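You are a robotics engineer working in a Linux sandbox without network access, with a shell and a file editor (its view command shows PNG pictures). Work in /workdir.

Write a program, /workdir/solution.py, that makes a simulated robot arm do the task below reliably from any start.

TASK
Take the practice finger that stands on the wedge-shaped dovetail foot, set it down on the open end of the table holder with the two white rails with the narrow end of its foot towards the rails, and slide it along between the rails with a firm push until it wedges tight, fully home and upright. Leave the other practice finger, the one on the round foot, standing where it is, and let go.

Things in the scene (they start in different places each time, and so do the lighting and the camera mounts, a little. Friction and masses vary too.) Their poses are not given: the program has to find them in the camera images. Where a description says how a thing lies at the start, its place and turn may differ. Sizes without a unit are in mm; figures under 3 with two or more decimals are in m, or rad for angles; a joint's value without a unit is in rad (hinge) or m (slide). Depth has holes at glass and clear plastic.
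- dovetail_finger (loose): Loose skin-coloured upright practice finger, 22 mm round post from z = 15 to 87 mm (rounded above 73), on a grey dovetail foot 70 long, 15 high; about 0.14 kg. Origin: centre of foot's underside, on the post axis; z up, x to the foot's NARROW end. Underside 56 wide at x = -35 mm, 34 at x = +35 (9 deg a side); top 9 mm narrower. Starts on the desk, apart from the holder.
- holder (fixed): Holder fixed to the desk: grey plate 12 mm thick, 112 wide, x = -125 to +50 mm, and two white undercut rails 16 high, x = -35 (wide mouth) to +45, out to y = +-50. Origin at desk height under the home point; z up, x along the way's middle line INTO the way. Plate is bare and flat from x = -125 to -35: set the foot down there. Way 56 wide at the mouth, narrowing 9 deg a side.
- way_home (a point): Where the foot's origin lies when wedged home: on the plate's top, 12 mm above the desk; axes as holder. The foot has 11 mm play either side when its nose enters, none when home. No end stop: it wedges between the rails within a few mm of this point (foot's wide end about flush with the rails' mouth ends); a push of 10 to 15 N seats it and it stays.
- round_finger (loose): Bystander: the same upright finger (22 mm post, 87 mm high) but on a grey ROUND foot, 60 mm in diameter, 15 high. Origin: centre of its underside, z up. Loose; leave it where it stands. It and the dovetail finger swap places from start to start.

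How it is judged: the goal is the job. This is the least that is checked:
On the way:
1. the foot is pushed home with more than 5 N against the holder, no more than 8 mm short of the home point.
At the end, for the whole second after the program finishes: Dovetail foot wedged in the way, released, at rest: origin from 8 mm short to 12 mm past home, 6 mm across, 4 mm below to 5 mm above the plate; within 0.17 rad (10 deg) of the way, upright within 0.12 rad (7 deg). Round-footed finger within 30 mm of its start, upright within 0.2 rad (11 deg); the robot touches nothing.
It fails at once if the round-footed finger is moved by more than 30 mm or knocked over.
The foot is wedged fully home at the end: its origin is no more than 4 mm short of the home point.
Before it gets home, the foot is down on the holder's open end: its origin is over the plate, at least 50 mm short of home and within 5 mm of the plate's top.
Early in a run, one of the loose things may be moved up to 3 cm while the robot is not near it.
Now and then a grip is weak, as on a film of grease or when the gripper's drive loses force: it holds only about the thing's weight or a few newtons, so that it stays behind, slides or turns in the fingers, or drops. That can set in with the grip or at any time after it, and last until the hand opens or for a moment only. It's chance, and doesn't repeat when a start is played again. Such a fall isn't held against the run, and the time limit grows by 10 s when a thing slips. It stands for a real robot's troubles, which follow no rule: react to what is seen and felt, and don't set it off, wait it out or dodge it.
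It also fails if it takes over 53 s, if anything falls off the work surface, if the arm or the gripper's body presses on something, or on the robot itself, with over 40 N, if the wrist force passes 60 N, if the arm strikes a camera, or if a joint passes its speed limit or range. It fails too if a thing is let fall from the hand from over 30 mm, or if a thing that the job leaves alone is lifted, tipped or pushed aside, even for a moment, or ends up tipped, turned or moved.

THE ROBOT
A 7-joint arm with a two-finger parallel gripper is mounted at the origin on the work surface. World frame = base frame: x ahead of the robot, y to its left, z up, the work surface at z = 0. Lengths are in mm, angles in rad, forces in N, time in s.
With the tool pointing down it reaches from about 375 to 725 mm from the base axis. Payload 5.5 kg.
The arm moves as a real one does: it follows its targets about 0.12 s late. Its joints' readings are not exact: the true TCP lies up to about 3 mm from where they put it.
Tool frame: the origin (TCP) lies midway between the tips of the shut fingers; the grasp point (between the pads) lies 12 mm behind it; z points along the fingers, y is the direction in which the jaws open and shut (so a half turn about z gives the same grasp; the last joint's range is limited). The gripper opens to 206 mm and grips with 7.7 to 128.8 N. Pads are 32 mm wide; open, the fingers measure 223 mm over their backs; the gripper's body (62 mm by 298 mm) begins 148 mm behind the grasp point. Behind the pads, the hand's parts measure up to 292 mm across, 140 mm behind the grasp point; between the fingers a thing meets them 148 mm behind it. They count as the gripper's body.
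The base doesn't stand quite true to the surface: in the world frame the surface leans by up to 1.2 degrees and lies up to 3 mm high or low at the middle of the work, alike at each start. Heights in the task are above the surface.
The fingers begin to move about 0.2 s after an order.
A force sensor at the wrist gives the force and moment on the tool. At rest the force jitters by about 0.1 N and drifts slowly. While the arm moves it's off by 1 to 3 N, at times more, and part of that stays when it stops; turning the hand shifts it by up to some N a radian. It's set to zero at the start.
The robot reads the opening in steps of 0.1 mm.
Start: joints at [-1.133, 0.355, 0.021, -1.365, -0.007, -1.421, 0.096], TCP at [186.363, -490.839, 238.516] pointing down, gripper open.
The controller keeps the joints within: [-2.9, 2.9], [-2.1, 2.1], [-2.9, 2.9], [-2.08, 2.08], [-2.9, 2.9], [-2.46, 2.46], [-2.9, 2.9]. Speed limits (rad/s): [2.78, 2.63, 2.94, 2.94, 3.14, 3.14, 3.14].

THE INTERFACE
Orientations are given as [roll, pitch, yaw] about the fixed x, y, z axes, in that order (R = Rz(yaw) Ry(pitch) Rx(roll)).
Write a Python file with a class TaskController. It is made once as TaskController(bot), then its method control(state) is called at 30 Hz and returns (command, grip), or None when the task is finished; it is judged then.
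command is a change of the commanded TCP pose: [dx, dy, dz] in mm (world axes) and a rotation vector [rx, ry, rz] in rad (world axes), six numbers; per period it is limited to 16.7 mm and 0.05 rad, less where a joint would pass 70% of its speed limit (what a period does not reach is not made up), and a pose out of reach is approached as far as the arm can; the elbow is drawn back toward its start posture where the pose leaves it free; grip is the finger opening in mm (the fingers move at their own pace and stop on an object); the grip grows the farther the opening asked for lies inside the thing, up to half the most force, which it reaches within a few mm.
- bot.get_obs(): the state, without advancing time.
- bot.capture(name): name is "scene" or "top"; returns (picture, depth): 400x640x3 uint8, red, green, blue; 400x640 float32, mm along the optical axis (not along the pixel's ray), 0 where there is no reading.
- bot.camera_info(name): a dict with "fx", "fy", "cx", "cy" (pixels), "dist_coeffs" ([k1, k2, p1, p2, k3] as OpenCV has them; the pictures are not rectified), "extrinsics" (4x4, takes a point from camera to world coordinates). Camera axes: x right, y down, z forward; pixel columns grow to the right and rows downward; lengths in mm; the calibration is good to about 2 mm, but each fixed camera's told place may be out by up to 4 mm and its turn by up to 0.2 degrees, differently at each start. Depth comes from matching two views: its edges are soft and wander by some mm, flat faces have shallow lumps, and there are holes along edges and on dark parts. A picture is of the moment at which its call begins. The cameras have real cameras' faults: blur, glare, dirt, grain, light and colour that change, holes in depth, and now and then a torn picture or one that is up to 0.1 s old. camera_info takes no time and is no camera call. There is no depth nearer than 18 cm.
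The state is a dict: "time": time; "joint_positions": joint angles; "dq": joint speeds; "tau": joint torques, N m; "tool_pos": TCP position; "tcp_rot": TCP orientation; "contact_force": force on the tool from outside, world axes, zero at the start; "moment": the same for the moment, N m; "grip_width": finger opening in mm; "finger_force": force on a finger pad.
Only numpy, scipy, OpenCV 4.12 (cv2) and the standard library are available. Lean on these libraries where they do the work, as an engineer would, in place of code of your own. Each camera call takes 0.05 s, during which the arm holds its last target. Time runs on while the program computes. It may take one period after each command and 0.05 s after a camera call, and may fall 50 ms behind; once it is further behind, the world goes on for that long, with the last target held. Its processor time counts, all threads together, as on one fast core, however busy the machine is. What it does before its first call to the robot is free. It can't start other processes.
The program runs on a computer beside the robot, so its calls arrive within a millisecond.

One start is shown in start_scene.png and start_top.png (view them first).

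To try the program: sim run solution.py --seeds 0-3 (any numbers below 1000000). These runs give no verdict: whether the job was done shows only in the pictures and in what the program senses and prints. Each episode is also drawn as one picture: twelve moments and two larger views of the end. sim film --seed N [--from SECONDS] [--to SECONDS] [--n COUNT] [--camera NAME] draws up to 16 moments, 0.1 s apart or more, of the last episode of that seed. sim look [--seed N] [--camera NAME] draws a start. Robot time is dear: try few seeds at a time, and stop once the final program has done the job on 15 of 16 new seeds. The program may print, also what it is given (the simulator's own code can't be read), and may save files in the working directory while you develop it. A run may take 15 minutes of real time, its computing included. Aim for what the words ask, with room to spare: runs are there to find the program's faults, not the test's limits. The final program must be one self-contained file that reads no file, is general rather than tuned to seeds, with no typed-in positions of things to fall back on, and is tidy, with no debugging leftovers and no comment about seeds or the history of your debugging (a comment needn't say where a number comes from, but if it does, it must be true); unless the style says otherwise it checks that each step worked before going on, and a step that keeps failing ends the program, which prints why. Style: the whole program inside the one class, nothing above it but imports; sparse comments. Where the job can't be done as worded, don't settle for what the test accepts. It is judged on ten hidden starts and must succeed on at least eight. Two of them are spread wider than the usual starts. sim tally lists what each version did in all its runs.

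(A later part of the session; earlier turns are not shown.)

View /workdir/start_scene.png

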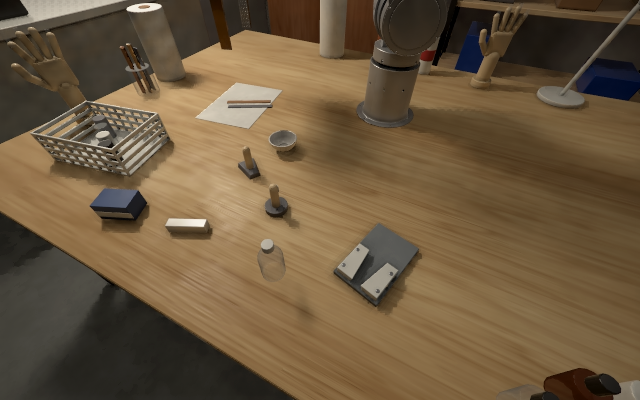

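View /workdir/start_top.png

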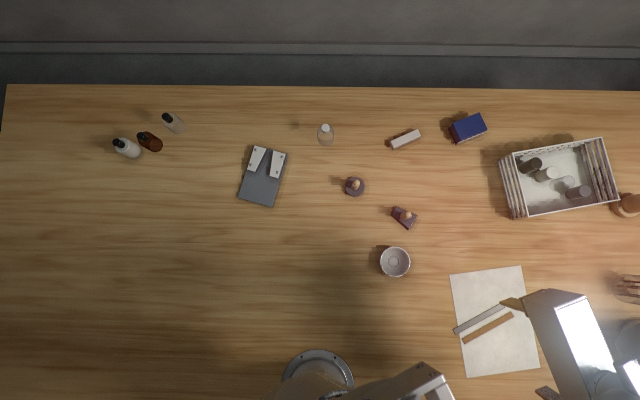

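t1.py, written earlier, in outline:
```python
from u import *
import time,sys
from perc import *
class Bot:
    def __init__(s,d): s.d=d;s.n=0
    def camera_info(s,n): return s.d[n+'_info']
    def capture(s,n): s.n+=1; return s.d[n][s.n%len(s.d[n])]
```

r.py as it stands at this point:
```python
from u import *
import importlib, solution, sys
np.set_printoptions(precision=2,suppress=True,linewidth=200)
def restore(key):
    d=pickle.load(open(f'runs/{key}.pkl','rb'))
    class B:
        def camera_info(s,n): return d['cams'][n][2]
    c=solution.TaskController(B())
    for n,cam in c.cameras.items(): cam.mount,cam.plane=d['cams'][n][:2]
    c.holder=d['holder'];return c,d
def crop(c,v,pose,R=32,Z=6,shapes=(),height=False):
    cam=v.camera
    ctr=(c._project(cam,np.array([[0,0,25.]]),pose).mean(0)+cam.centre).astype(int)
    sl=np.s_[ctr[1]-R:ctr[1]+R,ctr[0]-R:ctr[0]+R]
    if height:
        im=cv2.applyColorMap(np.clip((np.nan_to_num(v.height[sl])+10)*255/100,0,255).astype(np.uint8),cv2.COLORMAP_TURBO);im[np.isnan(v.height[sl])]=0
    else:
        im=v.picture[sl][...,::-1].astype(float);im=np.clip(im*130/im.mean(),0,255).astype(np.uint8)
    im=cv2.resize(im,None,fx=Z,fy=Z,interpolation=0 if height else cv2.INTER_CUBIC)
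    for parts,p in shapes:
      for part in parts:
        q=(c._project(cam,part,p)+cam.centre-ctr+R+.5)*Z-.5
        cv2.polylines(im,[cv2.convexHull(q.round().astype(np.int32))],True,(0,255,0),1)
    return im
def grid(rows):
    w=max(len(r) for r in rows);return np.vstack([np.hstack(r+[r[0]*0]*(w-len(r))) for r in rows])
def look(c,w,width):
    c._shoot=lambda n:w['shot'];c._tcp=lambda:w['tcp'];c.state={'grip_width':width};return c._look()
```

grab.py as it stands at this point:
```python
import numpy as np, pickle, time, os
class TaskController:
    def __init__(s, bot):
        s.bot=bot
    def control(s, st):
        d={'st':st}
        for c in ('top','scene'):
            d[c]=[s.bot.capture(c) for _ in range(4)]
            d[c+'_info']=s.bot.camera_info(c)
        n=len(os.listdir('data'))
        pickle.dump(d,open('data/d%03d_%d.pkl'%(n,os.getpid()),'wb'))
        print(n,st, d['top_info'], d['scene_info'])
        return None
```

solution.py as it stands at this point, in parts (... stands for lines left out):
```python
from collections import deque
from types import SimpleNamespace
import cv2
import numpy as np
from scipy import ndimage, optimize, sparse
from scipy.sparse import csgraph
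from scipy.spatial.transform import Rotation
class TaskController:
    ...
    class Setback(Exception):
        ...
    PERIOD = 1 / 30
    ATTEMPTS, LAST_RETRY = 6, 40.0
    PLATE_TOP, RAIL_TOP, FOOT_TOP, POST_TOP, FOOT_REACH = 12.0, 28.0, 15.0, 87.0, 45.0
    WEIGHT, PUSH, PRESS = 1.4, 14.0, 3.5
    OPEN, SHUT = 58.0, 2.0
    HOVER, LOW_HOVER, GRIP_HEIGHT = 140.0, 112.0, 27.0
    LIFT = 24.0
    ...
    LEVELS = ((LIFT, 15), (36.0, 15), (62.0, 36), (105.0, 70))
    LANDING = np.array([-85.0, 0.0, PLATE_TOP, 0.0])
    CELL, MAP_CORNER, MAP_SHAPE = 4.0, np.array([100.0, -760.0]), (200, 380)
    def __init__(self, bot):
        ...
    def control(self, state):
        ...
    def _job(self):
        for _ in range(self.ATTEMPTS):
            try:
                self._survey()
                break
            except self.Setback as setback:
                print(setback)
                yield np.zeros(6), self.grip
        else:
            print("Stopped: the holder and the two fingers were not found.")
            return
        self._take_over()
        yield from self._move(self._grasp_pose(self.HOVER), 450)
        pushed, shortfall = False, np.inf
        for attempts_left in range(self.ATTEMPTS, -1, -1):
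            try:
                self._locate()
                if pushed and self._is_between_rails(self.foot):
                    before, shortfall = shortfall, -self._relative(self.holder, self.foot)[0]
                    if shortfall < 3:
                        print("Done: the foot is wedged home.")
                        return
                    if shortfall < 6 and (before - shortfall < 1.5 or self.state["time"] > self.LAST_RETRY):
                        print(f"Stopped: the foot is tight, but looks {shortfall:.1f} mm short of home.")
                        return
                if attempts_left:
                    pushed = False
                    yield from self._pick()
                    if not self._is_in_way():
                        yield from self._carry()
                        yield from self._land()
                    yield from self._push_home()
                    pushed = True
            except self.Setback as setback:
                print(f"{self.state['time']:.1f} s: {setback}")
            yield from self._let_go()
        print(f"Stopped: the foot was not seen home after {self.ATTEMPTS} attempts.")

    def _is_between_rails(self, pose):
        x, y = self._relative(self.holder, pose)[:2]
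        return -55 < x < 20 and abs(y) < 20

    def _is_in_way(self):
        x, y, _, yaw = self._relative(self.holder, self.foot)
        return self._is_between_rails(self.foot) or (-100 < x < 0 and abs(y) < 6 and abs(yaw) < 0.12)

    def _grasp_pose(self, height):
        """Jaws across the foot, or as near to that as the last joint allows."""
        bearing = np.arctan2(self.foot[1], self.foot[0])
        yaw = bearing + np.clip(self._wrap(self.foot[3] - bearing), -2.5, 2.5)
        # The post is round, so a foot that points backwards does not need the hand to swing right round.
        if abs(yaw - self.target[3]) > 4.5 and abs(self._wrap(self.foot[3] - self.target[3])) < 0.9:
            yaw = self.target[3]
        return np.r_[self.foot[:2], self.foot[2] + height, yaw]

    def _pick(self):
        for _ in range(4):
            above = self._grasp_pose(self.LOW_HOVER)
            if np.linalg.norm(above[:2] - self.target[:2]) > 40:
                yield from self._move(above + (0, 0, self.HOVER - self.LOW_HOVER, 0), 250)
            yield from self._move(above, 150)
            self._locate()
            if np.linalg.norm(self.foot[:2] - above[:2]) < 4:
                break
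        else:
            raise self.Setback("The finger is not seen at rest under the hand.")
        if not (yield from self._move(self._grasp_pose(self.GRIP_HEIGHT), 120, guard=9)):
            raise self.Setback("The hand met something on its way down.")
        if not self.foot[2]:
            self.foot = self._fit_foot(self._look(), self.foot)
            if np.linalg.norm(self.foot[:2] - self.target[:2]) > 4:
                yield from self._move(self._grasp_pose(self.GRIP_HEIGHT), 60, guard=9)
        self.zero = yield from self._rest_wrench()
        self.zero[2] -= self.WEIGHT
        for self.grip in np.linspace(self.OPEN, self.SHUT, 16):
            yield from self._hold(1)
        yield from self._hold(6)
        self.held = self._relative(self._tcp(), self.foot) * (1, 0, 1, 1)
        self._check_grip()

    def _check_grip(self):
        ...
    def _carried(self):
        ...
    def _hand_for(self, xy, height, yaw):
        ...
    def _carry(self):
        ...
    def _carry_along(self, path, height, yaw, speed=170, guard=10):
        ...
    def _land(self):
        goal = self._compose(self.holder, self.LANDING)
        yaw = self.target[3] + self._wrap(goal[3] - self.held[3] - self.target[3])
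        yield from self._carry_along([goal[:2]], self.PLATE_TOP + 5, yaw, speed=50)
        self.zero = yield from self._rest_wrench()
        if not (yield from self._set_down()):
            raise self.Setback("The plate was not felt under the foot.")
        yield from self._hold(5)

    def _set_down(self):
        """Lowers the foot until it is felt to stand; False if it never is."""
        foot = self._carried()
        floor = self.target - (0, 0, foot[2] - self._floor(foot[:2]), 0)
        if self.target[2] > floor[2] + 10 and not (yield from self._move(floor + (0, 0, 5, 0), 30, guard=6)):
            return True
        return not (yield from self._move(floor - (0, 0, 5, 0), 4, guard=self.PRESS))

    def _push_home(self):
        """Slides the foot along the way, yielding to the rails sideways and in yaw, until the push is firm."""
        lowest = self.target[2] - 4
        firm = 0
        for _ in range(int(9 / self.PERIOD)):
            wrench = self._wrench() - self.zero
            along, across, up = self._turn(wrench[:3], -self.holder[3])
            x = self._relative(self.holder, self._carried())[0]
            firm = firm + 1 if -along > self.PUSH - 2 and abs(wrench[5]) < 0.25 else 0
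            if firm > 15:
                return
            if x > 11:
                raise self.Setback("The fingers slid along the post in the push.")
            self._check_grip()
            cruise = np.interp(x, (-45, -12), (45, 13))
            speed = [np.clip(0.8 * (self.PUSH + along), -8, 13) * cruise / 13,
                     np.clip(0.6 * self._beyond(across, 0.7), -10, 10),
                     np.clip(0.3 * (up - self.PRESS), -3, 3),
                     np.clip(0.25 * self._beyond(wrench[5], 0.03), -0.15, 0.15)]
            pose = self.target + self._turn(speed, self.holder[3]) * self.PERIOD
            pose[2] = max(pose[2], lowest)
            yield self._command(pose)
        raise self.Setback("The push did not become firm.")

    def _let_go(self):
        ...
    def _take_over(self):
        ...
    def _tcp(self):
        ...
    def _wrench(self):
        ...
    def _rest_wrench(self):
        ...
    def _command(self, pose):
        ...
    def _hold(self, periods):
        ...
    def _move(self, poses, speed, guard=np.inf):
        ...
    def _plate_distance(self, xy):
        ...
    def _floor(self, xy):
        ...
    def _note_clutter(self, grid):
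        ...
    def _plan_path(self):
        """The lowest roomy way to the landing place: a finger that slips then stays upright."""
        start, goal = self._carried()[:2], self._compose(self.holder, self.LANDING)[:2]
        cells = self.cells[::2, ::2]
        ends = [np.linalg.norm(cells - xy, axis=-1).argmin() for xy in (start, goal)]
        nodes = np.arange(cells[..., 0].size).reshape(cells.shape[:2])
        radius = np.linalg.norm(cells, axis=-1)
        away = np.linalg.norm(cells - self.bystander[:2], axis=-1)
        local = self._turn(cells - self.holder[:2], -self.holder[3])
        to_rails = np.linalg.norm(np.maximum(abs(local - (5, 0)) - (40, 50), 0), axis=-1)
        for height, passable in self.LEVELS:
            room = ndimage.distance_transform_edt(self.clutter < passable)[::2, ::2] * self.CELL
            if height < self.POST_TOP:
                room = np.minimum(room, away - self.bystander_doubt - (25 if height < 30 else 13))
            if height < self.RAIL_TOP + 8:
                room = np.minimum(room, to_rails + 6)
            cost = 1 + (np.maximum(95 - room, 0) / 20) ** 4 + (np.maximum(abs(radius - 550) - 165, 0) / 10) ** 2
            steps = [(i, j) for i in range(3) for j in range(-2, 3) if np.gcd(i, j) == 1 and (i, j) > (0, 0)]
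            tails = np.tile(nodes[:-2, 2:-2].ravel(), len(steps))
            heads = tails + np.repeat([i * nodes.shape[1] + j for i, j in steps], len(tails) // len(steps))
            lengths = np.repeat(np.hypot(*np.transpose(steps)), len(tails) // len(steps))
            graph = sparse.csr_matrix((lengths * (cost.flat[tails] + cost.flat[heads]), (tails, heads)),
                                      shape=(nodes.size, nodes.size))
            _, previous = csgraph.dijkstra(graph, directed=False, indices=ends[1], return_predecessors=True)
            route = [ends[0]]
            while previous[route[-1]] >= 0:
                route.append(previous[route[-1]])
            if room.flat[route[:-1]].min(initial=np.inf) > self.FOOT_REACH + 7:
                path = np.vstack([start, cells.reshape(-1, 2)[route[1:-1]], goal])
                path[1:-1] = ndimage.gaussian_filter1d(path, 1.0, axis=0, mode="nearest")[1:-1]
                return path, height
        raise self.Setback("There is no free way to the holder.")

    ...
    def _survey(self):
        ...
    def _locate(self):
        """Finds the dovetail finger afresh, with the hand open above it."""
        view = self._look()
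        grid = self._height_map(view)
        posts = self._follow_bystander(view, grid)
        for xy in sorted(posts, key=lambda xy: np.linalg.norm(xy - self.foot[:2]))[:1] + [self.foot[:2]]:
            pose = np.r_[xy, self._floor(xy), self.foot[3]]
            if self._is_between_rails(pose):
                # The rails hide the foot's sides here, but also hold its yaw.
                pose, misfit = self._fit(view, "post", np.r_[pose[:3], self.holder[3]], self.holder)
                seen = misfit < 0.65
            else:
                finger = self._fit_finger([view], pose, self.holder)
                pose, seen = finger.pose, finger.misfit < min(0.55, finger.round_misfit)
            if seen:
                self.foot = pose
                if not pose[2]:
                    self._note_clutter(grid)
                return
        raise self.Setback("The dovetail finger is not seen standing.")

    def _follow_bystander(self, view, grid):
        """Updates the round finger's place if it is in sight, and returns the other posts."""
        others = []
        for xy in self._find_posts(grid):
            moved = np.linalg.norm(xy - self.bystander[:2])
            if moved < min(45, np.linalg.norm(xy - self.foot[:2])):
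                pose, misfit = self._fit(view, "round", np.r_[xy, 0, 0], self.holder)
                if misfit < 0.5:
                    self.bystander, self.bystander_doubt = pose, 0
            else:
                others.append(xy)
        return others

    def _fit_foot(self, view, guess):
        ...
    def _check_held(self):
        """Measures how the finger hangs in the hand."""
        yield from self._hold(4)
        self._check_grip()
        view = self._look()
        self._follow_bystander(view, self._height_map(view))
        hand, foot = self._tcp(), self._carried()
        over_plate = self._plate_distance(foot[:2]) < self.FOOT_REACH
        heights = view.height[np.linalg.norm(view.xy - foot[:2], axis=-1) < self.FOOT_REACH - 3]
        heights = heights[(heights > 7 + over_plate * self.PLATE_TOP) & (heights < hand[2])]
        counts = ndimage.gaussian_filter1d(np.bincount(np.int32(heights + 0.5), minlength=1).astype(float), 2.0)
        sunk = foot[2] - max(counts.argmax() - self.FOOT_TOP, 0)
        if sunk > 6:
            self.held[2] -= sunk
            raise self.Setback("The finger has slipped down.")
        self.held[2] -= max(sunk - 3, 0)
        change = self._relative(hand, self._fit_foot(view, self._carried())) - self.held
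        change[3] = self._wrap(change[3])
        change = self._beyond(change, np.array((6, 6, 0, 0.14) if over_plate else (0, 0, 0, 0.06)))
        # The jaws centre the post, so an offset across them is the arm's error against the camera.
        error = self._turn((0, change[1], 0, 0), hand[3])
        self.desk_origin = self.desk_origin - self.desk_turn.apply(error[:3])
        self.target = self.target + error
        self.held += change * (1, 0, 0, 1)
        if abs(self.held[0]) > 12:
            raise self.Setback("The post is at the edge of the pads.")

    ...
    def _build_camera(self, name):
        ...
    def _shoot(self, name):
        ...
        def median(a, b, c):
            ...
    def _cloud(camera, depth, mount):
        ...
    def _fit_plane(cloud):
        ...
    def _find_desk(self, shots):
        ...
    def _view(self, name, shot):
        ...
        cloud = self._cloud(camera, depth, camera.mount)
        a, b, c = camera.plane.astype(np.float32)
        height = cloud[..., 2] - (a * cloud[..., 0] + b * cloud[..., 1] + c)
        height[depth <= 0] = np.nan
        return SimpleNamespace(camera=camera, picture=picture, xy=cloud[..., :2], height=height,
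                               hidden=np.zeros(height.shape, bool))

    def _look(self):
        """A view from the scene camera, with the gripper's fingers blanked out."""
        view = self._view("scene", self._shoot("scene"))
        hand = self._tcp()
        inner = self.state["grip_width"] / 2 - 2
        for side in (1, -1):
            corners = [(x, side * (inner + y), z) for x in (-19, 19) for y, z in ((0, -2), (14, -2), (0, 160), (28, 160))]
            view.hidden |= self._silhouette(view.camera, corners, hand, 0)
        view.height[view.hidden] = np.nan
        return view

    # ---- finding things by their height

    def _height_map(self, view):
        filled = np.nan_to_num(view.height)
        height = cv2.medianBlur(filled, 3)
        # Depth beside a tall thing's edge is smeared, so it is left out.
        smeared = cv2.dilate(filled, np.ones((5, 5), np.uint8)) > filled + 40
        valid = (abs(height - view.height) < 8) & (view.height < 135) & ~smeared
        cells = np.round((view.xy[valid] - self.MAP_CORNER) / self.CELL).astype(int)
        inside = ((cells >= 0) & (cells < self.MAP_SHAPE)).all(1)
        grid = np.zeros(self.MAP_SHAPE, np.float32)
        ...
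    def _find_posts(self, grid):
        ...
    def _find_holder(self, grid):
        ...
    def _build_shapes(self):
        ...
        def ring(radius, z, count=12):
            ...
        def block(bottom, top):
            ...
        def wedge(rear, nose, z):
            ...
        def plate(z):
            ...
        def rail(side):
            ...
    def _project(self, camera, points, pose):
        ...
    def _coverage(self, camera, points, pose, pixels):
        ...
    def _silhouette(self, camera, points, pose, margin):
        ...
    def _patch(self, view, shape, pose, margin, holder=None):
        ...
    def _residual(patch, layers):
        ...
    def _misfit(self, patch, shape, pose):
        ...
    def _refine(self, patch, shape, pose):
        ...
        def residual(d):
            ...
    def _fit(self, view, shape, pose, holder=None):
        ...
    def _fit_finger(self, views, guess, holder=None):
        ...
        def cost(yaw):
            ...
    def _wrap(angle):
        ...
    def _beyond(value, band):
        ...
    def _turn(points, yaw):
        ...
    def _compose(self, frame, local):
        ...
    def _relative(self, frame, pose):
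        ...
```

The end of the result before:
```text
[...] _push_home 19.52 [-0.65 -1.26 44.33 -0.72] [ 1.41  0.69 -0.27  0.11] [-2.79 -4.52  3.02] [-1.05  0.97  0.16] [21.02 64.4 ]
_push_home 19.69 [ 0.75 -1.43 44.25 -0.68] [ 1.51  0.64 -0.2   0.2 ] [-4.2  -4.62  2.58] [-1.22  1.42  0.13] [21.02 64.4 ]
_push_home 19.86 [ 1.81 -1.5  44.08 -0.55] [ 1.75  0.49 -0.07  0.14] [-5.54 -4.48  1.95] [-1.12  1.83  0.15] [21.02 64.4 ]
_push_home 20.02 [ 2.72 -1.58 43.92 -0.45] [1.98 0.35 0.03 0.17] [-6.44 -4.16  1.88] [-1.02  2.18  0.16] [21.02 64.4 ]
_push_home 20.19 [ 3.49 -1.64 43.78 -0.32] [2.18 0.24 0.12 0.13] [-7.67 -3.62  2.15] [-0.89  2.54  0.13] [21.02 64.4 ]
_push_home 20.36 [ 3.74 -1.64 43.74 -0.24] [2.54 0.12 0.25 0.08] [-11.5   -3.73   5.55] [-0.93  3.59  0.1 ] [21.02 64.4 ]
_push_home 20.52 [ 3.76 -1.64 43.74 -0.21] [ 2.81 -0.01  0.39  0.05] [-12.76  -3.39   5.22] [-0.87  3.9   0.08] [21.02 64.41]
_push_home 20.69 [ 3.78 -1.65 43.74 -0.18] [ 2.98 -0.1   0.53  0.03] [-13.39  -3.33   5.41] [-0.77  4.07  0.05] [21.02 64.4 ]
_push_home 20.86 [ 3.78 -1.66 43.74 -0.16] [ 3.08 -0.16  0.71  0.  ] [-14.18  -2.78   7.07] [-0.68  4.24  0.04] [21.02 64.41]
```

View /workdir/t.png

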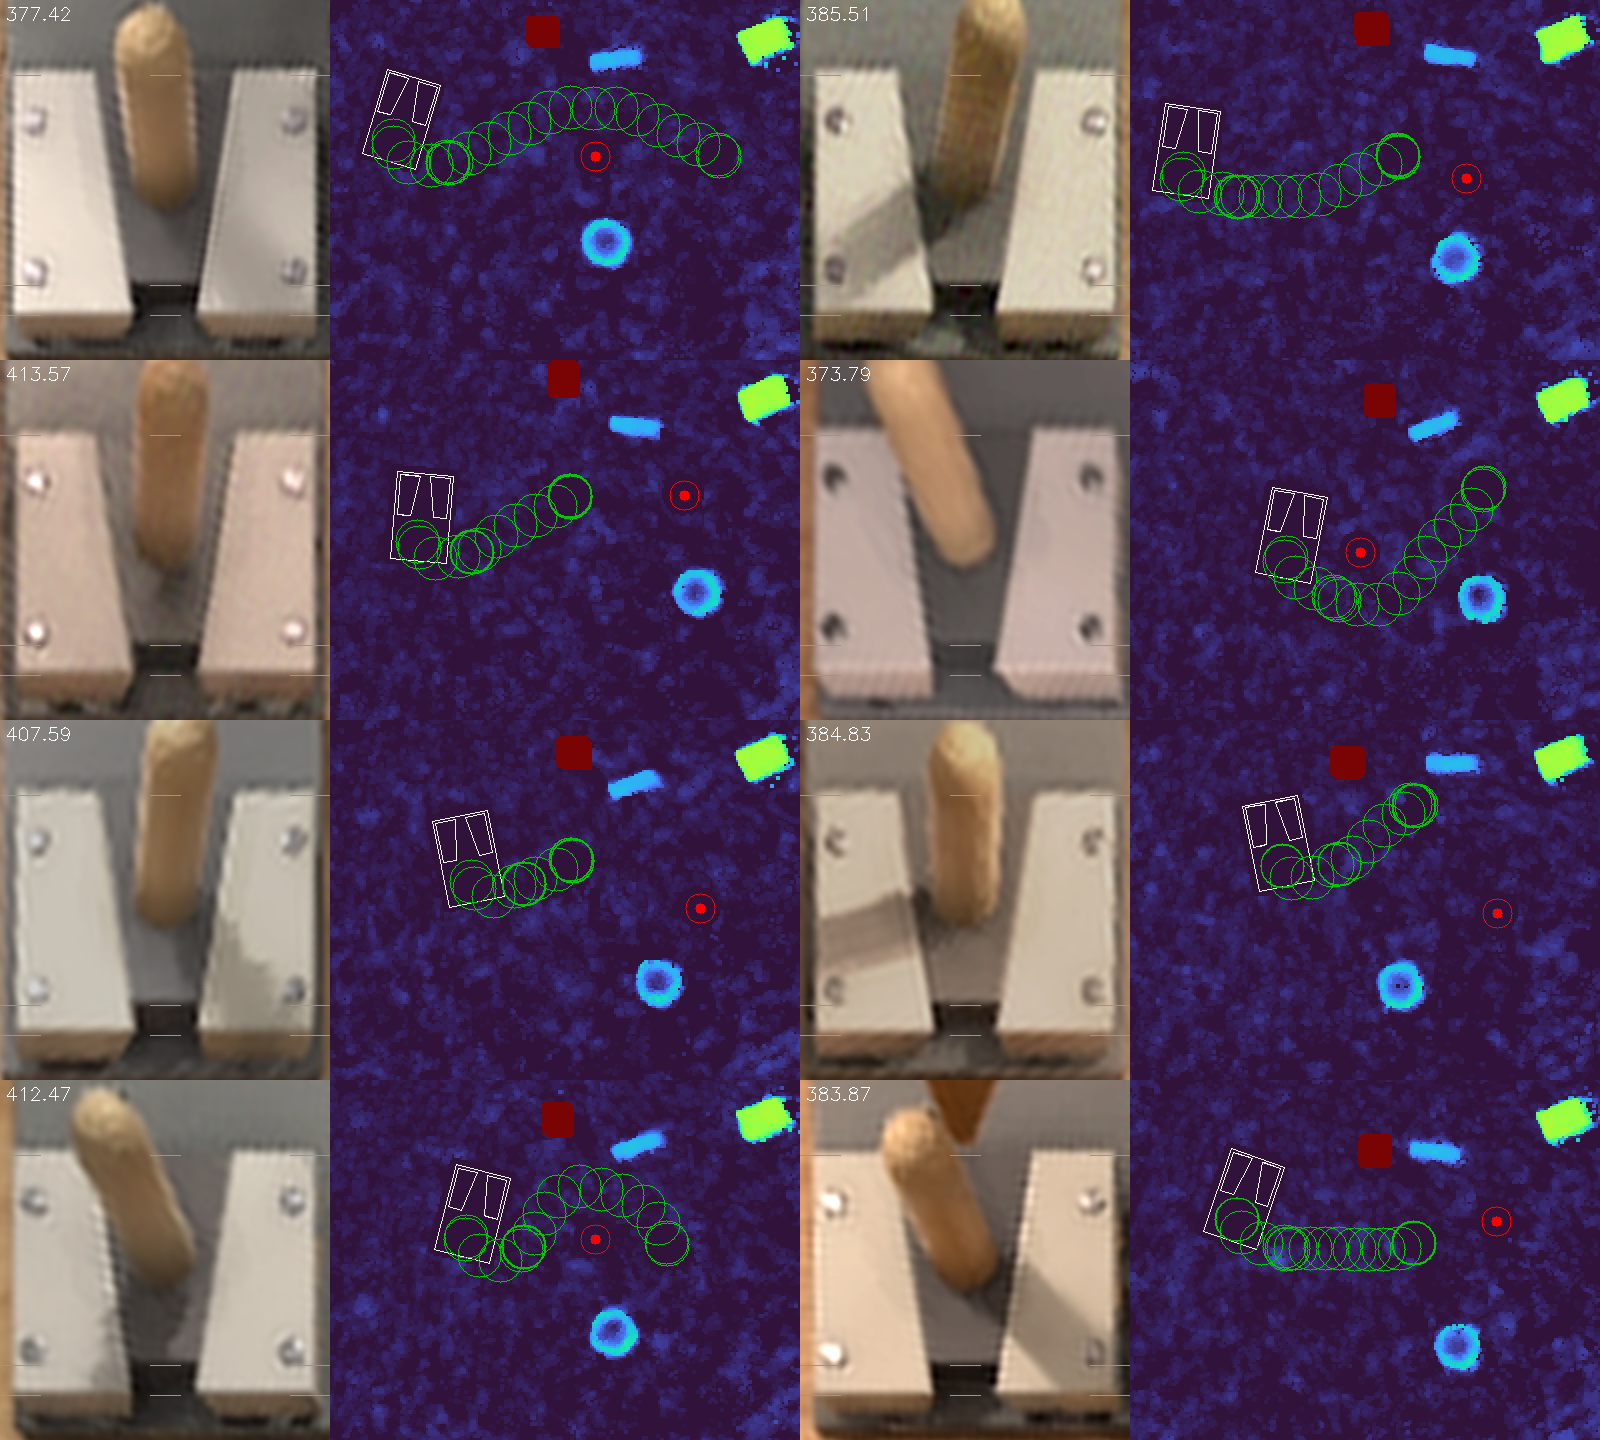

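```bash
cd /workdir; python3 - <<'E'
s=open('solution.py').read()
def rep(a,b):
    global s
    assert s.count(a)==1,a
    s=s.replace(a,b)
def between(a,b,new):
    global s
    i=s.index(a);j=s.index(b,i);s=s[:i]+new+s[j:]
between('    def _look(self)','    # ---- finding things','''    def _look(self):
        """A view from the scene camera, with the gripper blanked out."""
        view = self._view("scene", self._shoot("scene"))
        inner = self.state["grip_width"] / 2 - 2
        profile = ((inner, -2), (inner + 14, -2), (inner, 160), (inner + 28, 160))
        parts = [[(x, side * y, z) for x in (-19, 19) for y, z in profile] for side in (1, -1)]
        parts.append([(x, y, z) for x in (-35, 35) for y in (-153, 153) for z in (155, 270)])
        for part in parts:
            view.hidden |= self._silhouette(view.camera, part, self._tcp(), 0)
        view.height[view.hidden] = np.nan
        return view

    def _shows(self, view, shape, pose):
        """Whether the gripper leaves enough of a foot in sight to measure it."""
        return view.hidden[self._silhouette(view.camera, self.shapes[shape][0], pose, 0)].mean() < 0.7

''')
rep('''        if not self.foot[2]:
            self.foot = self._fit_foot(self._look(), self.foot)
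''','''        view = self._look()
        if not self._is_between_rails(self.foot) and self._shows(view, "dovetail", self.foot):
            self.foot = self._fit_foot(view, self.foot)
''')
rep('''            if moved < min(45, np.linalg.norm(xy - self.foot[:2])):
                pose, misfit = self._fit(view, "round", np.r_[xy, 0, 0], self.holder)
                if misfit < 0.5:
                    self.bystander, self.bystander_doubt = pose, 0
            else:
                others.append(xy)
''','''            if moved > min(45, np.linalg.norm(xy - self.foot[:2])):
                others.append(xy)
            elif self._shows(view, "round", np.r_[xy, 0, 0]):
                pose, misfit = self._fit(view, "round", np.r_[xy, 0, 0], self.holder)
                if misfit < 0.5:
                    self.bystander, self.bystander_doubt = pose, 0
''')
rep('''        hand, foot = self._tcp(), self._carried()
''','''        hand, foot = self._tcp(), self._carried()
        if not self._shows(view, "dovetail", foot):
            return
''')
between('''        if self.target[2] > floor[2] + 10 and''','    def _push_home','''        # The arm is very stiff downwards, so the last stretch is a crawl.
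        for gap, speed, guard in ((26, 40, 6), (5, 12, 5), (-5, 4, self.PRESS)):
            if self.target[2] > floor[2] + gap + 3 and not (yield from self._move(floor + (0, 0, gap, 0), speed, guard)):
                return True
        return False

''')
rep("to_rails + 6","2 * to_rails - 42")
open('solution.py','w').write(s)
E
sed -i "s#n=len(os.listdir('data'))#n=0#; s#'data/d%03d_%d.pkl'%(n,os.getpid())#'data/g%.3f.pkl'%d['top_info']['extrinsics'][0,3]#; s/print(n,st.*/print('%.3f'%d['top_info']['extrinsics'][0,3])/; s/range(4)/range(3)/" grab.py; sim run grab.py --seeds 100-129 | grep -c ran
cat > t4.py <<'E'
from t1 import *
from solution import TaskController
import glob
maps=[]
for f in sorted(glob.glob('data/g*.pkl')):
    c=TaskController(Bot(pickle.load(open(f,'rb'))));fs=[];f0=c._fit_finger
    def ff(*a):
        r=f0(*a);fs.append((round(float(r.misfit),2),round(float(r.round_misfit),2)));return r
    c._fit_finger=ff
    try:
        c._survey();foot=c.foot.copy()
        c.target=np.zeros(4);c.state={'grip_width':58};res=[]
        for h in(140,112,27):
            c.target=c._grasp_pose(h);c._tcp=lambda:c.target
            if h>30: c._locate();res.append(np.round(c._relative(foot,c.foot)*[1,1,1,57],0)[[0,1,3]])
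            else:
                v=c._look();res.append(round(v.hidden[c._silhouette(v.camera,c.shapes['dovetail'][0],c.foot,0)].mean(),2))
                if c._shows(v,'dovetail',c.foot):res.append(np.round(c._relative(foot,c._fit_foot(v,c.foot))*[1,1,1,57],0)[[0,1,3]])
        c._carried=lambda:c.foot;c.bystander_doubt=0
        p,h=c._plan_path()
        from scipy import ndimage as nd
        room=nd.distance_transform_edt(c.clutter<15)*4;i=np.round((p-c.MAP_CORNER)/4).astype(int);r=room[i[:,0],i[:,1]]
        print(f[6:13],c.holder[[0,1,3]].round(1),c.foot[[0,1,3]].round(1),fs[:-2],*res,'h',h,'room0 %.0f min %.0f by %.0f'%(r[0],r.min(),np.linalg.norm(p-c.bystander[:2],axis=1).min()))
    except c.Setback as e: print(f,'FAIL',e,fs);continue
    m=cv2.applyColorMap(np.clip(c.clutter*2.5,0,255).astype(np.uint8),cv2.COLORMAP_TURBO);m=cv2.resize(m,None,fx=2,fy=2,interpolation=0)
    px=lambda p:np.int32((np.array(p)[...,:2]-c.MAP_CORNER)[...,::-1]/2)
    cv2.circle(m,px(c.bystander),15,(0,0,255),-1)
    for part in c.shapes['holder'][1:]: cv2.polylines(m,[cv2.convexHull(px(c._turn(part,c.holder[3])+c.holder[:3]))],True,(255,255,255))
    for q in p[::2]: cv2.circle(m,px(q),22,(0,200,0),1)
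    maps.append(cv2.resize(m[::-1,::-1][20:340,170:640],None,fx=.8,fy=.8,interpolation=cv2.INTER_AREA))
from r import grid
cv2.imwrite('t.png',grid([maps[i:i+5] for i in range(0,len(maps),5)]))
E
OMP_NUM_THREADS=1 OPENBLAS_NUM_THREADS=1 python3 t4.py
```

View /workdir/t.png

```text
30
378.533 [554.3 175.8   0.2] [ 528.4 -411.3    2.3] [(0.42, 0.2), (0.23, 0.45)] [0. 1. 1.] [0. 1. 1.] 0.36 [-0.  1. -0.] h 24.0 room0 166 min 92 by 108
379.882 [599.7  69.9   0.2] [ 454.3 -247.4    4.7] [(0.16, 0.48), (0.46, 0.13)] [-1.  1. -0.] [-1.  1. -0.] 0.41 [-0.  2.  2.] h 24.0 room0 99 min 76 by 82
380.432 [642.4 253.2   0. ] [ 595.5 -282.9    0.2] [(0.42, 0.1), (0.12, 0.43)] [-1. -3.  1.] [-1. -3.  1.] 0.36 [-1. -3.  1.] h 24.0 room0 137 min 67 by 89
380.822 [520.6  71.3  -0.2] [ 493.  -100.5    4.4] [(0.11, 0.48), (0.38, 0.1)] [-0. -0. -1.] [-0. -0. -1.] 0.32 [ 0. -0. -0.] h 24.0 room0 122 min 122 by 176
381.317 [594.3 176.3  -0.3] [483.1 -76.5   0.7] [(0.13, 0.47), (0.41, 0.19)] [-1.  1.  0.] [-1.  1.  0.] 0.12 [-1.  1.  1.] h 24.0 room0 172 min 172 by 229
383.572 [602. 218.  -0.] [577.3 -21.5   3.7] [(0.43, 0.13), (0.18, 0.49)] [0. 1. 0.] [0. 1. 0.] 0.0 [ 0.  1. -0.] h 24.0 room0 119 min 119 by 327
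385.015 [479.  121.   -0.1] [ 604.9 -309.1    0.4] [(0.49, 0.2), (0.18, 0.55)] [-1.  1.  0.] [-1.  1.  0.] 0.28 [-1.  1. -0.] h 24.0 room0 130 min 130 by 114
386.211 [649.5 150.1   0.1] [ 603.6 -215.8    3.8] [(0.47, 0.15), (0.2, 0.43)] [-1. -0.  1.] [-1. -0.  1.] 0.0 [-1. -0.  1.] h 24.0 room0 113 min 113 by 109
387.369 [575.7 209.8  -0.2] [ 468.5 -291.2    5.1] [(0.21, 0.5), (0.44, 0.13)] [-0. -1.  0.] [-0. -1.  0.] 0.47 [-0. -2. -1.] h 62.0 room0 44 min 41 by 97
389.775 [564.2 135.5   0.1] [ 398.9 -377.2    0.5] [(0.18, 0.47), (0.43, 0.15)] [-0.  0. -1.] [-0.  0. -1.] 0.17 [-1.  1. -1.] h 24.0 room0 100 min 70 by 96
390.749 [526.8 199.8  -0.1] [595.5 -38.8   5.3] [(0.4, 0.11), (0.11, 0.45)] [-0. -0.  0.] [-0. -0.  0.] 0.95 h 24.0 room0 156 min 156 by 222
390.979 [623.9 212.   -0.2] [ 531.7 -257.5    0.7] [(0.21, 0.46), (0.49, 0.2)] [1. 1. 0.] [1. 1. 0.] 0.06 [ 1.  1. -0.] h 24.0 room0 152 min 79 by 103
391.271 [634.6 250.9  -0. ] [555.7  42.5   5.7] [(0.43, 0.19), (0.17, 0.54)] [-1.  0. -1.] [-1.  0. -1.] 0.54 [-1.  1. -2.] h 24.0 room0 190 min 190 by 364
391.386 [550.5 160.3   0.1] [ 501.2 -378.8    0.9] [(0.43, 0.09), (0.15, 0.46)] [-0. -1.  0.] [-0. -1.  0.] 0.03 [-0. -1. -0.] h 24.0 room0 116 min 87 by 101
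391.563 [539.3  98.7   0.3] [ 563.5 -179.     2.5] [(0.17, 0.46), (0.41, 0.16)] [0. 1. 0.] [0. 1. 0.] 0.56 [ 1.  1. -0.] h 24.0 room0 136 min 85 by 152
392.623 [698.5  41.4  -0.2] [ 678.1 -226.5    2.4] [(0.4, 0.14), (0.17, 0.44)] [1. 1. 1.] [1. 1. 0.] 0.64 [ 1.  1. -0.] h 24.0 room0 85 min 85 by 110
396.723 [616.1  88.4   0.3] [ 479.4 -225.1    3.2] [(0.13, 0.48), (0.38, 0.11)] [ 0. -1.  0.] [ 0. -1.  0.] 0.18 [ 1. -0.  1.] h 24.0 room0 120 min 120 by 129
396.984 [640.5 203.1   0.3] [452.5 -74.7   0.8] [(0.13, 0.46), (0.36, 0.12)] [-0.  1.  0.] [-0.  1.  0.] 0.21 [-1.  1.  2.] h 24.0 room0 124 min 124 by 260
398.572 [506.5  16.8   0.1] [ 614.4 -120.8    3.6] [(0.15, 0.48), (0.41, 0.12)] [1. 0. 0.] [1. 0. 0.] 0.0 [0. 0. 0.] h 24.0 room0 122 min 122 by 148
401.083 [658.3  63.6  -0.1] [ 543.4 -335.7    5. ] [(0.52, 0.22), (0.29, 0.5)] [ 0. -0.  0.] [ 0. -0.  0.] 0.42 [-0. -1. -2.] h 24.0 room0 181 min 88 by 106
402.150 [530.3 276.7  -0.1] [ 441.9 -174.     3.4] [(0.19, 0.52), (0.43, 0.15)] [ 0. -1.  0.] [ 0. -1.  0.] 0.08 [ 1. -1. -1.] h 24.0 room0 76 min 76 by 101
402.671 [520.4 115.   -0.3] [ 569.7 -174.2    1.3] [(0.43, 0.14), (0.16, 0.5)] [-1.  0. -0.] [-1.  0. -0.] 0.28 [-1.  0.  0.] h 24.0 room0 121 min 88 by 138
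409.591 [608.7 193.   -0.3] [600.8  15.2   1.7] [(0.41, 0.16), (0.13, 0.48), (0.56, 0.54), (0.13, 0.48)] [-0.  0.  0.] [-0.  0.  0.] 0.69 [-0. -0.  0.] h 24.0 room0 161 min 161 by 323
412.005 [561.5 216.3  -0.2] [683.2 -35.2   3.4] [(0.39, 0.12), (0.12, 0.47)] [ 0.  0. -0.] [ 0.  0. -0.] 0.02 [ 0.  0. -0.] h 24.0 room0 108 min 108 by 221
413.492 [560.1  66.8   0.3] [ 584.3 -384.2    5.3] [(0.45, 0.17), (0.21, 0.48)] [-1. -0.  0.] [-1. -0.  0.] 0.49 [-1.  1.  1.] h 24.0 room0 152 min 88 by 110
413.891 [519.4 169.6   0.1] [451.4 -10.8   3.2] [(0.19, 0.51), (0.43, 0.16)] [ 0.  0. -0.] [ 0.  0. -0.] 0.02 [ 1.  0. -0.] h 24.0 room0 130 min 130 by 314
413.975 [671.2  41.1   0.1] [ 478.1 -180.5    0.3] [(0.4, 0.17), (0.21, 0.56)] [-0. -0. -1.] [-0. -0. -1.] 0.18 [-0. -0. -1.] h 24.0 room0 76 min 76 by 167
413.985 [643.  208.7   0.3] [ 472.3 -168.4    1.5] [(0.13, 0.49), (0.42, 0.15)] [-0. -0. -0.] [-0. -0. -0.] 0.44 [-0. -0.  1.] h 24.0 room0 80 min 80 by 111
414.025 [580.7 170.3  -0.1] [ 425.5 -113.1    6. ] [(0.17, 0.51), (0.4, 0.18)] [-1.  0.  0.] [-1.  0.  0.] 0.43 [-1.  0.  1.] h 24.0 room0 75 min 75 by 225
416.251 [691.  183.9   0.2] [ 681.9 -135.7    3.2] [(0.39, 0.16), (0.18, 0.52)] [ 0. -0.  1.] [ 0. -0.  1.] 0.13 [ 0. -0.  0.] h 24.0 room0 71 min 71 by 162
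```

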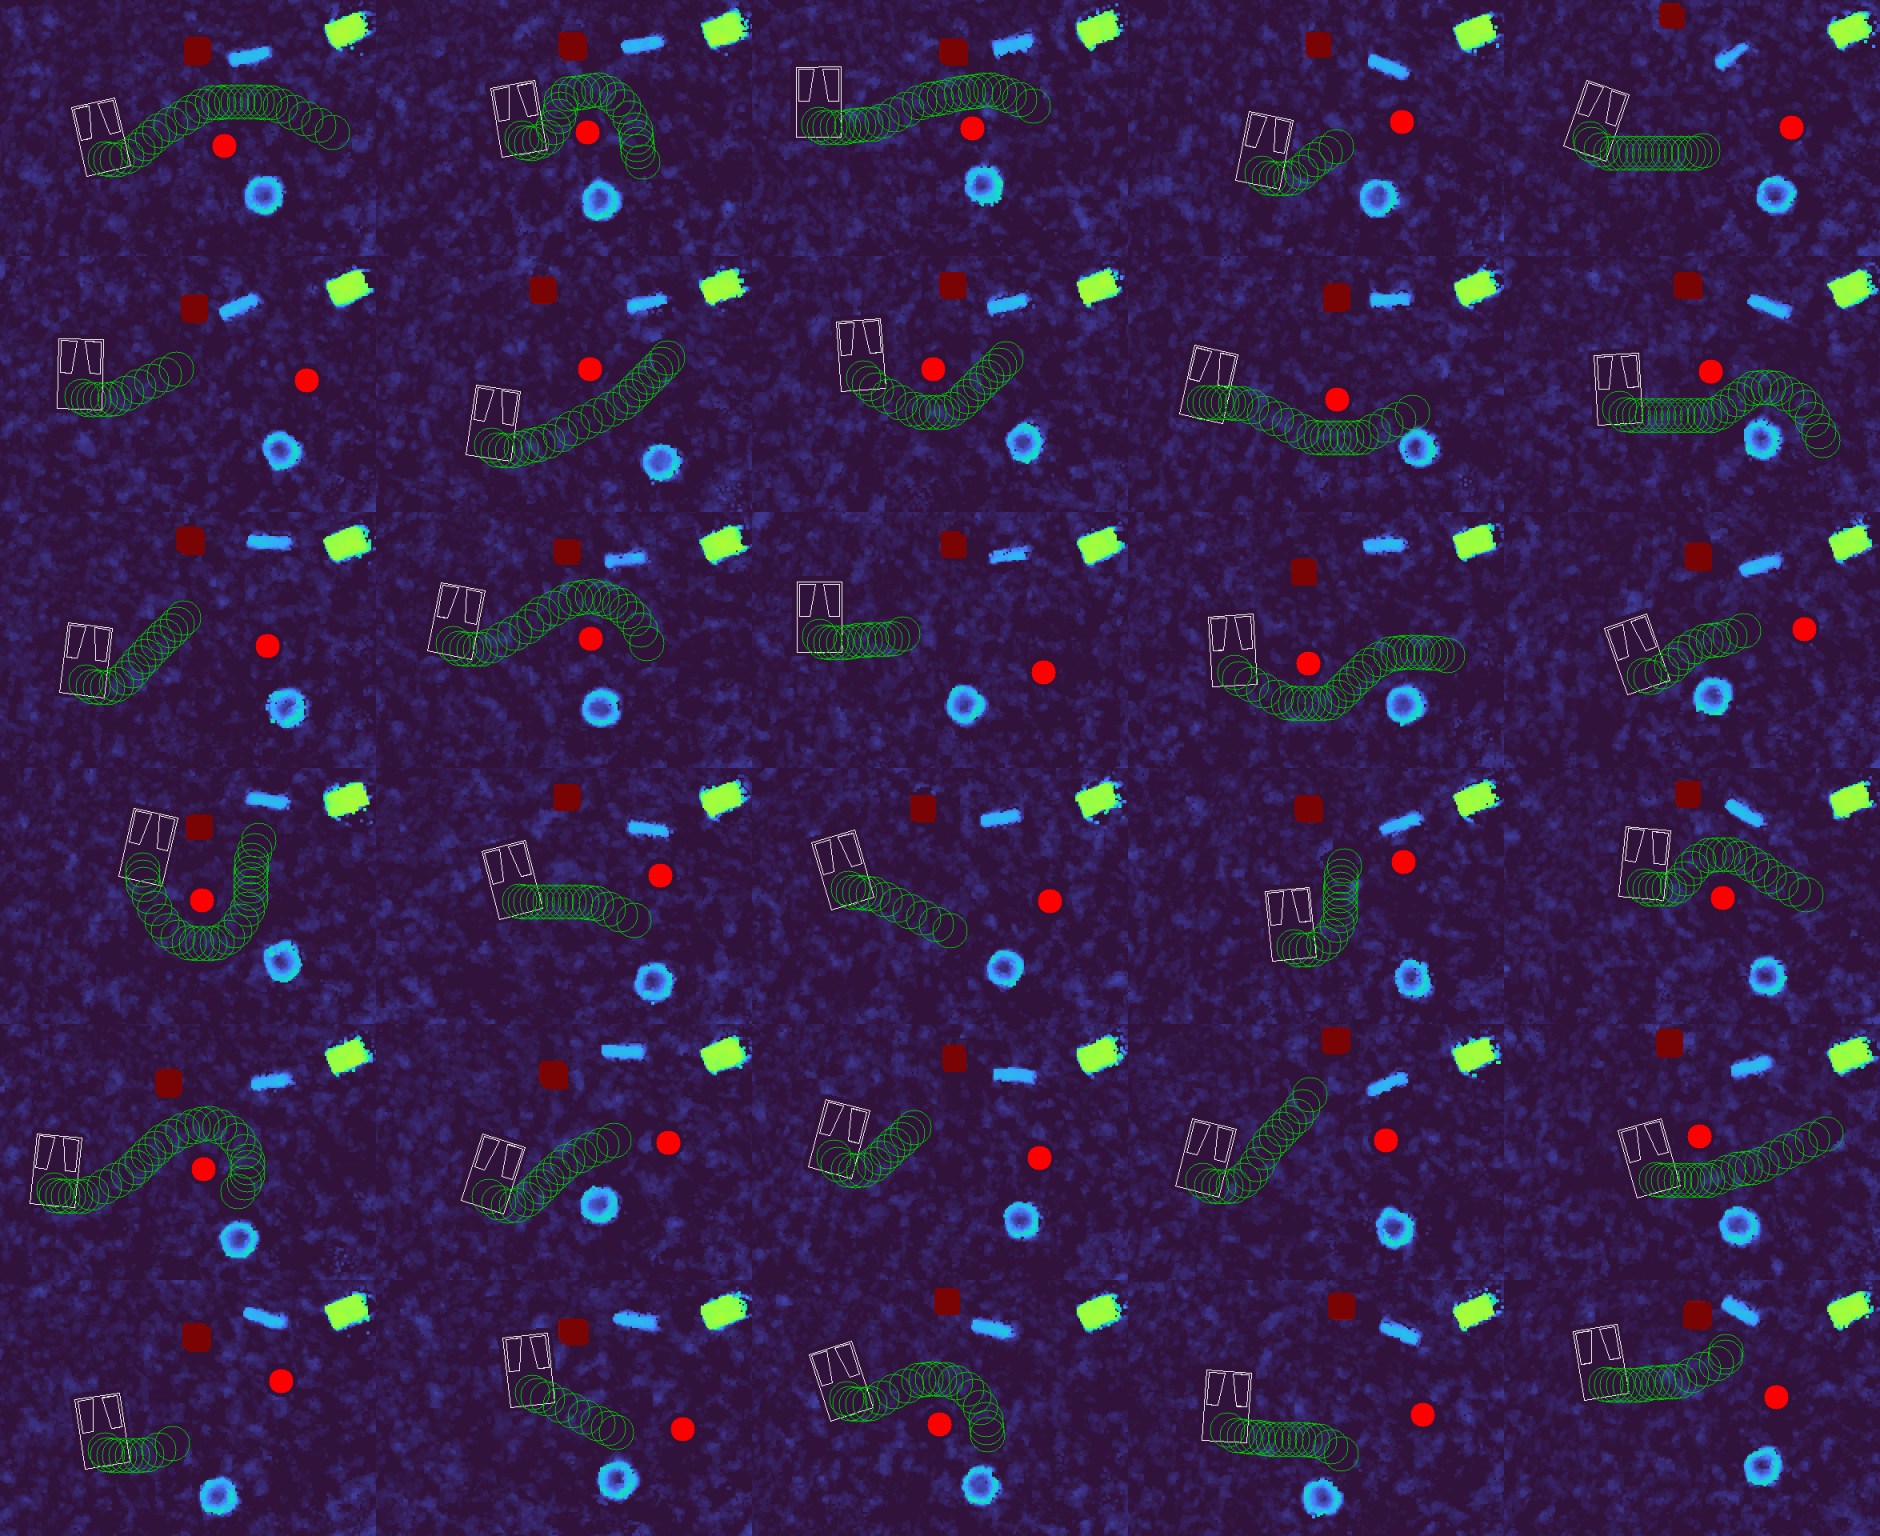

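```bash
cd /workdir; python3 - <<'E'
s=open('solution.py').read()
def rep(a,b):
    global s
    assert s.count(a)==1,a
    s=s.replace(a,b)
def between(a,b,new):
    global s
    i=s.index(a);j=s.index(b,i);s=s[:i]+new+s[j:]
between('    def _grasp_pose(','        self.zero = yield from self._rest_wrench()\n        self.zero[2]','''    def _grasp_yaw(self):
        """Jaws across the foot if the last joint and the neighbours allow: the round post takes any angle."""
        bearing = np.arctan2(self.foot[1], self.foot[0])
        to_clutter = ndimage.distance_transform_edt(self.clutter < self.LEVELS[0][1]) * self.CELL
        backs = [(x, side * (self.OPEN / 2 + 11)) for x in (-16, 0, 16) for side in (1, -1)]

        def cost(yaw):
            xy = self.foot[:2] + self._turn(backs, yaw)
            room = min(ndimage.map_coordinates(to_clutter, ((xy - self.MAP_CORNER) / self.CELL).T, order=1).min(),
                       np.linalg.norm(xy - self.bystander[:2], axis=1).min() - 11)
            return abs(self._wrap(yaw - self.foot[3])) + 0.1 * abs(yaw - self.target[3]) + 0.2 * max(18 - room, 0)

        turns = self._wrap(self.foot[3] - bearing + np.linspace(-1.6, 1.6, 33))
        return min(bearing + turns[abs(turns) < 2.5], key=cost)

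    def _above_foot(self, height, yaw):
        return np.r_[self.foot[:2], self.foot[2] + height, yaw]

    def _pick(self):
        for _ in range(4):
            yaw = self._grasp_yaw()
            if np.linalg.norm(self.foot[:2] - self.target[:2]) > 40:
                yield from self._move(self._above_foot(self.HOVER, yaw), 250)
            yield from self._move(self._above_foot(self.LOW_HOVER, yaw), 150)
            self._locate()
            if np.linalg.norm(self.foot[:2] - self.target[:2]) < 4:
                break
        else:
            raise self.Setback("The finger is not seen at rest under the hand.")
        if not (yield from self._move(self._above_foot(self.GRIP_HEIGHT, yaw), 120, guard=9)):
            raise self.Setback("The hand met something on its way down.")
        view = self._look()
        if not self._is_between_rails(self.foot) and self._shows(view, "dovetail", self.foot):
            self.foot = self._fit_foot(view, self.foot)
            if np.linalg.norm(self.foot[:2] - self.target[:2]) > 4:
                yield from self._move(self._above_foot(self.GRIP_HEIGHT, yaw), 60, guard=9)
''')
rep("self._move(self._grasp_pose(self.HOVER), 450)","self._move(self._above_foot(self.HOVER, self._grasp_yaw()), 450)")
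between('''        for xy in sorted(posts, key''','    def _follow_bystander','''        fits = []
        for xy in sorted(posts, key=lambda xy: np.linalg.norm(xy - self.foot[:2]))[:1] + [self.foot[:2]]:
            guess = np.r_[xy, self._floor(xy), self.holder[3]]
            if self._is_between_rails(guess):
                # The rails hide the foot's sides here, but they also set its yaw.
                fits.append(self._fit(view, "post", guess, self.holder))
            else:
                finger = self._fit_finger([view], guess, self.holder)
                fits.append((finger.pose, finger.misfit if finger.misfit < finger.round_misfit else 1))
            if fits[-1][1] < 0.25:
                break
        pose, misfit = min(fits, key=lambda fit: fit[1])
        if misfit > 0.55:
            raise self.Setback("The dovetail finger is not seen standing.")
        self.foot = pose
        if not pose[2]:
            self._note_clutter(grid)

''')
open('solution.py','w').write(s)
E
ls -tr data/g*.pkl | nl -v100 | grep "387.369\|390.749\|392.623\|413.975\|409.591"; ls -ltr --time-style=full-iso data/g*.pkl | awk '{print NR+99,$7,$9}'
```

```text
   106	data/g409.591.pkl
   109	data/g390.749.pkl
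   110	data/g413.975.pkl
   123	data/g392.623.pkl
   125	data/g387.369.pkl
100 08:05:34.267653066 data/g402.671.pkl
101 08:05:34.335653062 data/g396.723.pkl
102 08:05:34.999653033 data/g385.015.pkl
103 08:05:35.047653030 data/g391.386.pkl
104 08:05:43.788450041 data/g380.432.pkl
105 08:05:43.803652637 data/g383.572.pkl
106 08:05:44.111652623 data/g409.591.pkl
107 08:05:45.203652574 data/g379.882.pkl
108 08:05:53.575652198 data/g391.271.pkl
109 08:05:54.403437894 data/g390.749.pkl
110 08:05:54.483652158 data/g413.975.pkl
111 08:05:54.551652155 data/g402.150.pkl
112 08:06:02.867651781 data/g381.317.pkl
113 08:06:03.575651749 data/g378.533.pkl
114 08:06:03.975651731 data/g413.891.pkl
115 08:06:04.659651701 data/g386.211.pkl
116 08:06:12.307651357 data/g413.985.pkl
117 08:06:13.027651325 data/g401.083.pkl
118 08:06:14.563651256 data/g390.979.pkl
119 08:06:15.199651227 data/g412.005.pkl
120 08:06:21.631650938 data/g398.572.pkl
121 08:06:21.927650925 data/g389.775.pkl
122 08:06:24.423650813 data/g380.822.pkl
123 08:06:24.623650804 data/g392.623.pkl
124 08:06:30.919650521 data/g416.251.pkl
125 08:06:32.715650441 data/g387.369.pkl
126 08:06:33.811650391 data/g396.984.pkl
127 08:06:34.427650364 data/g391.563.pkl
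128 08:06:38.999650158 data/g414.025.pkl
129 08:06:40.919650072 data/g413.492.pkl
```

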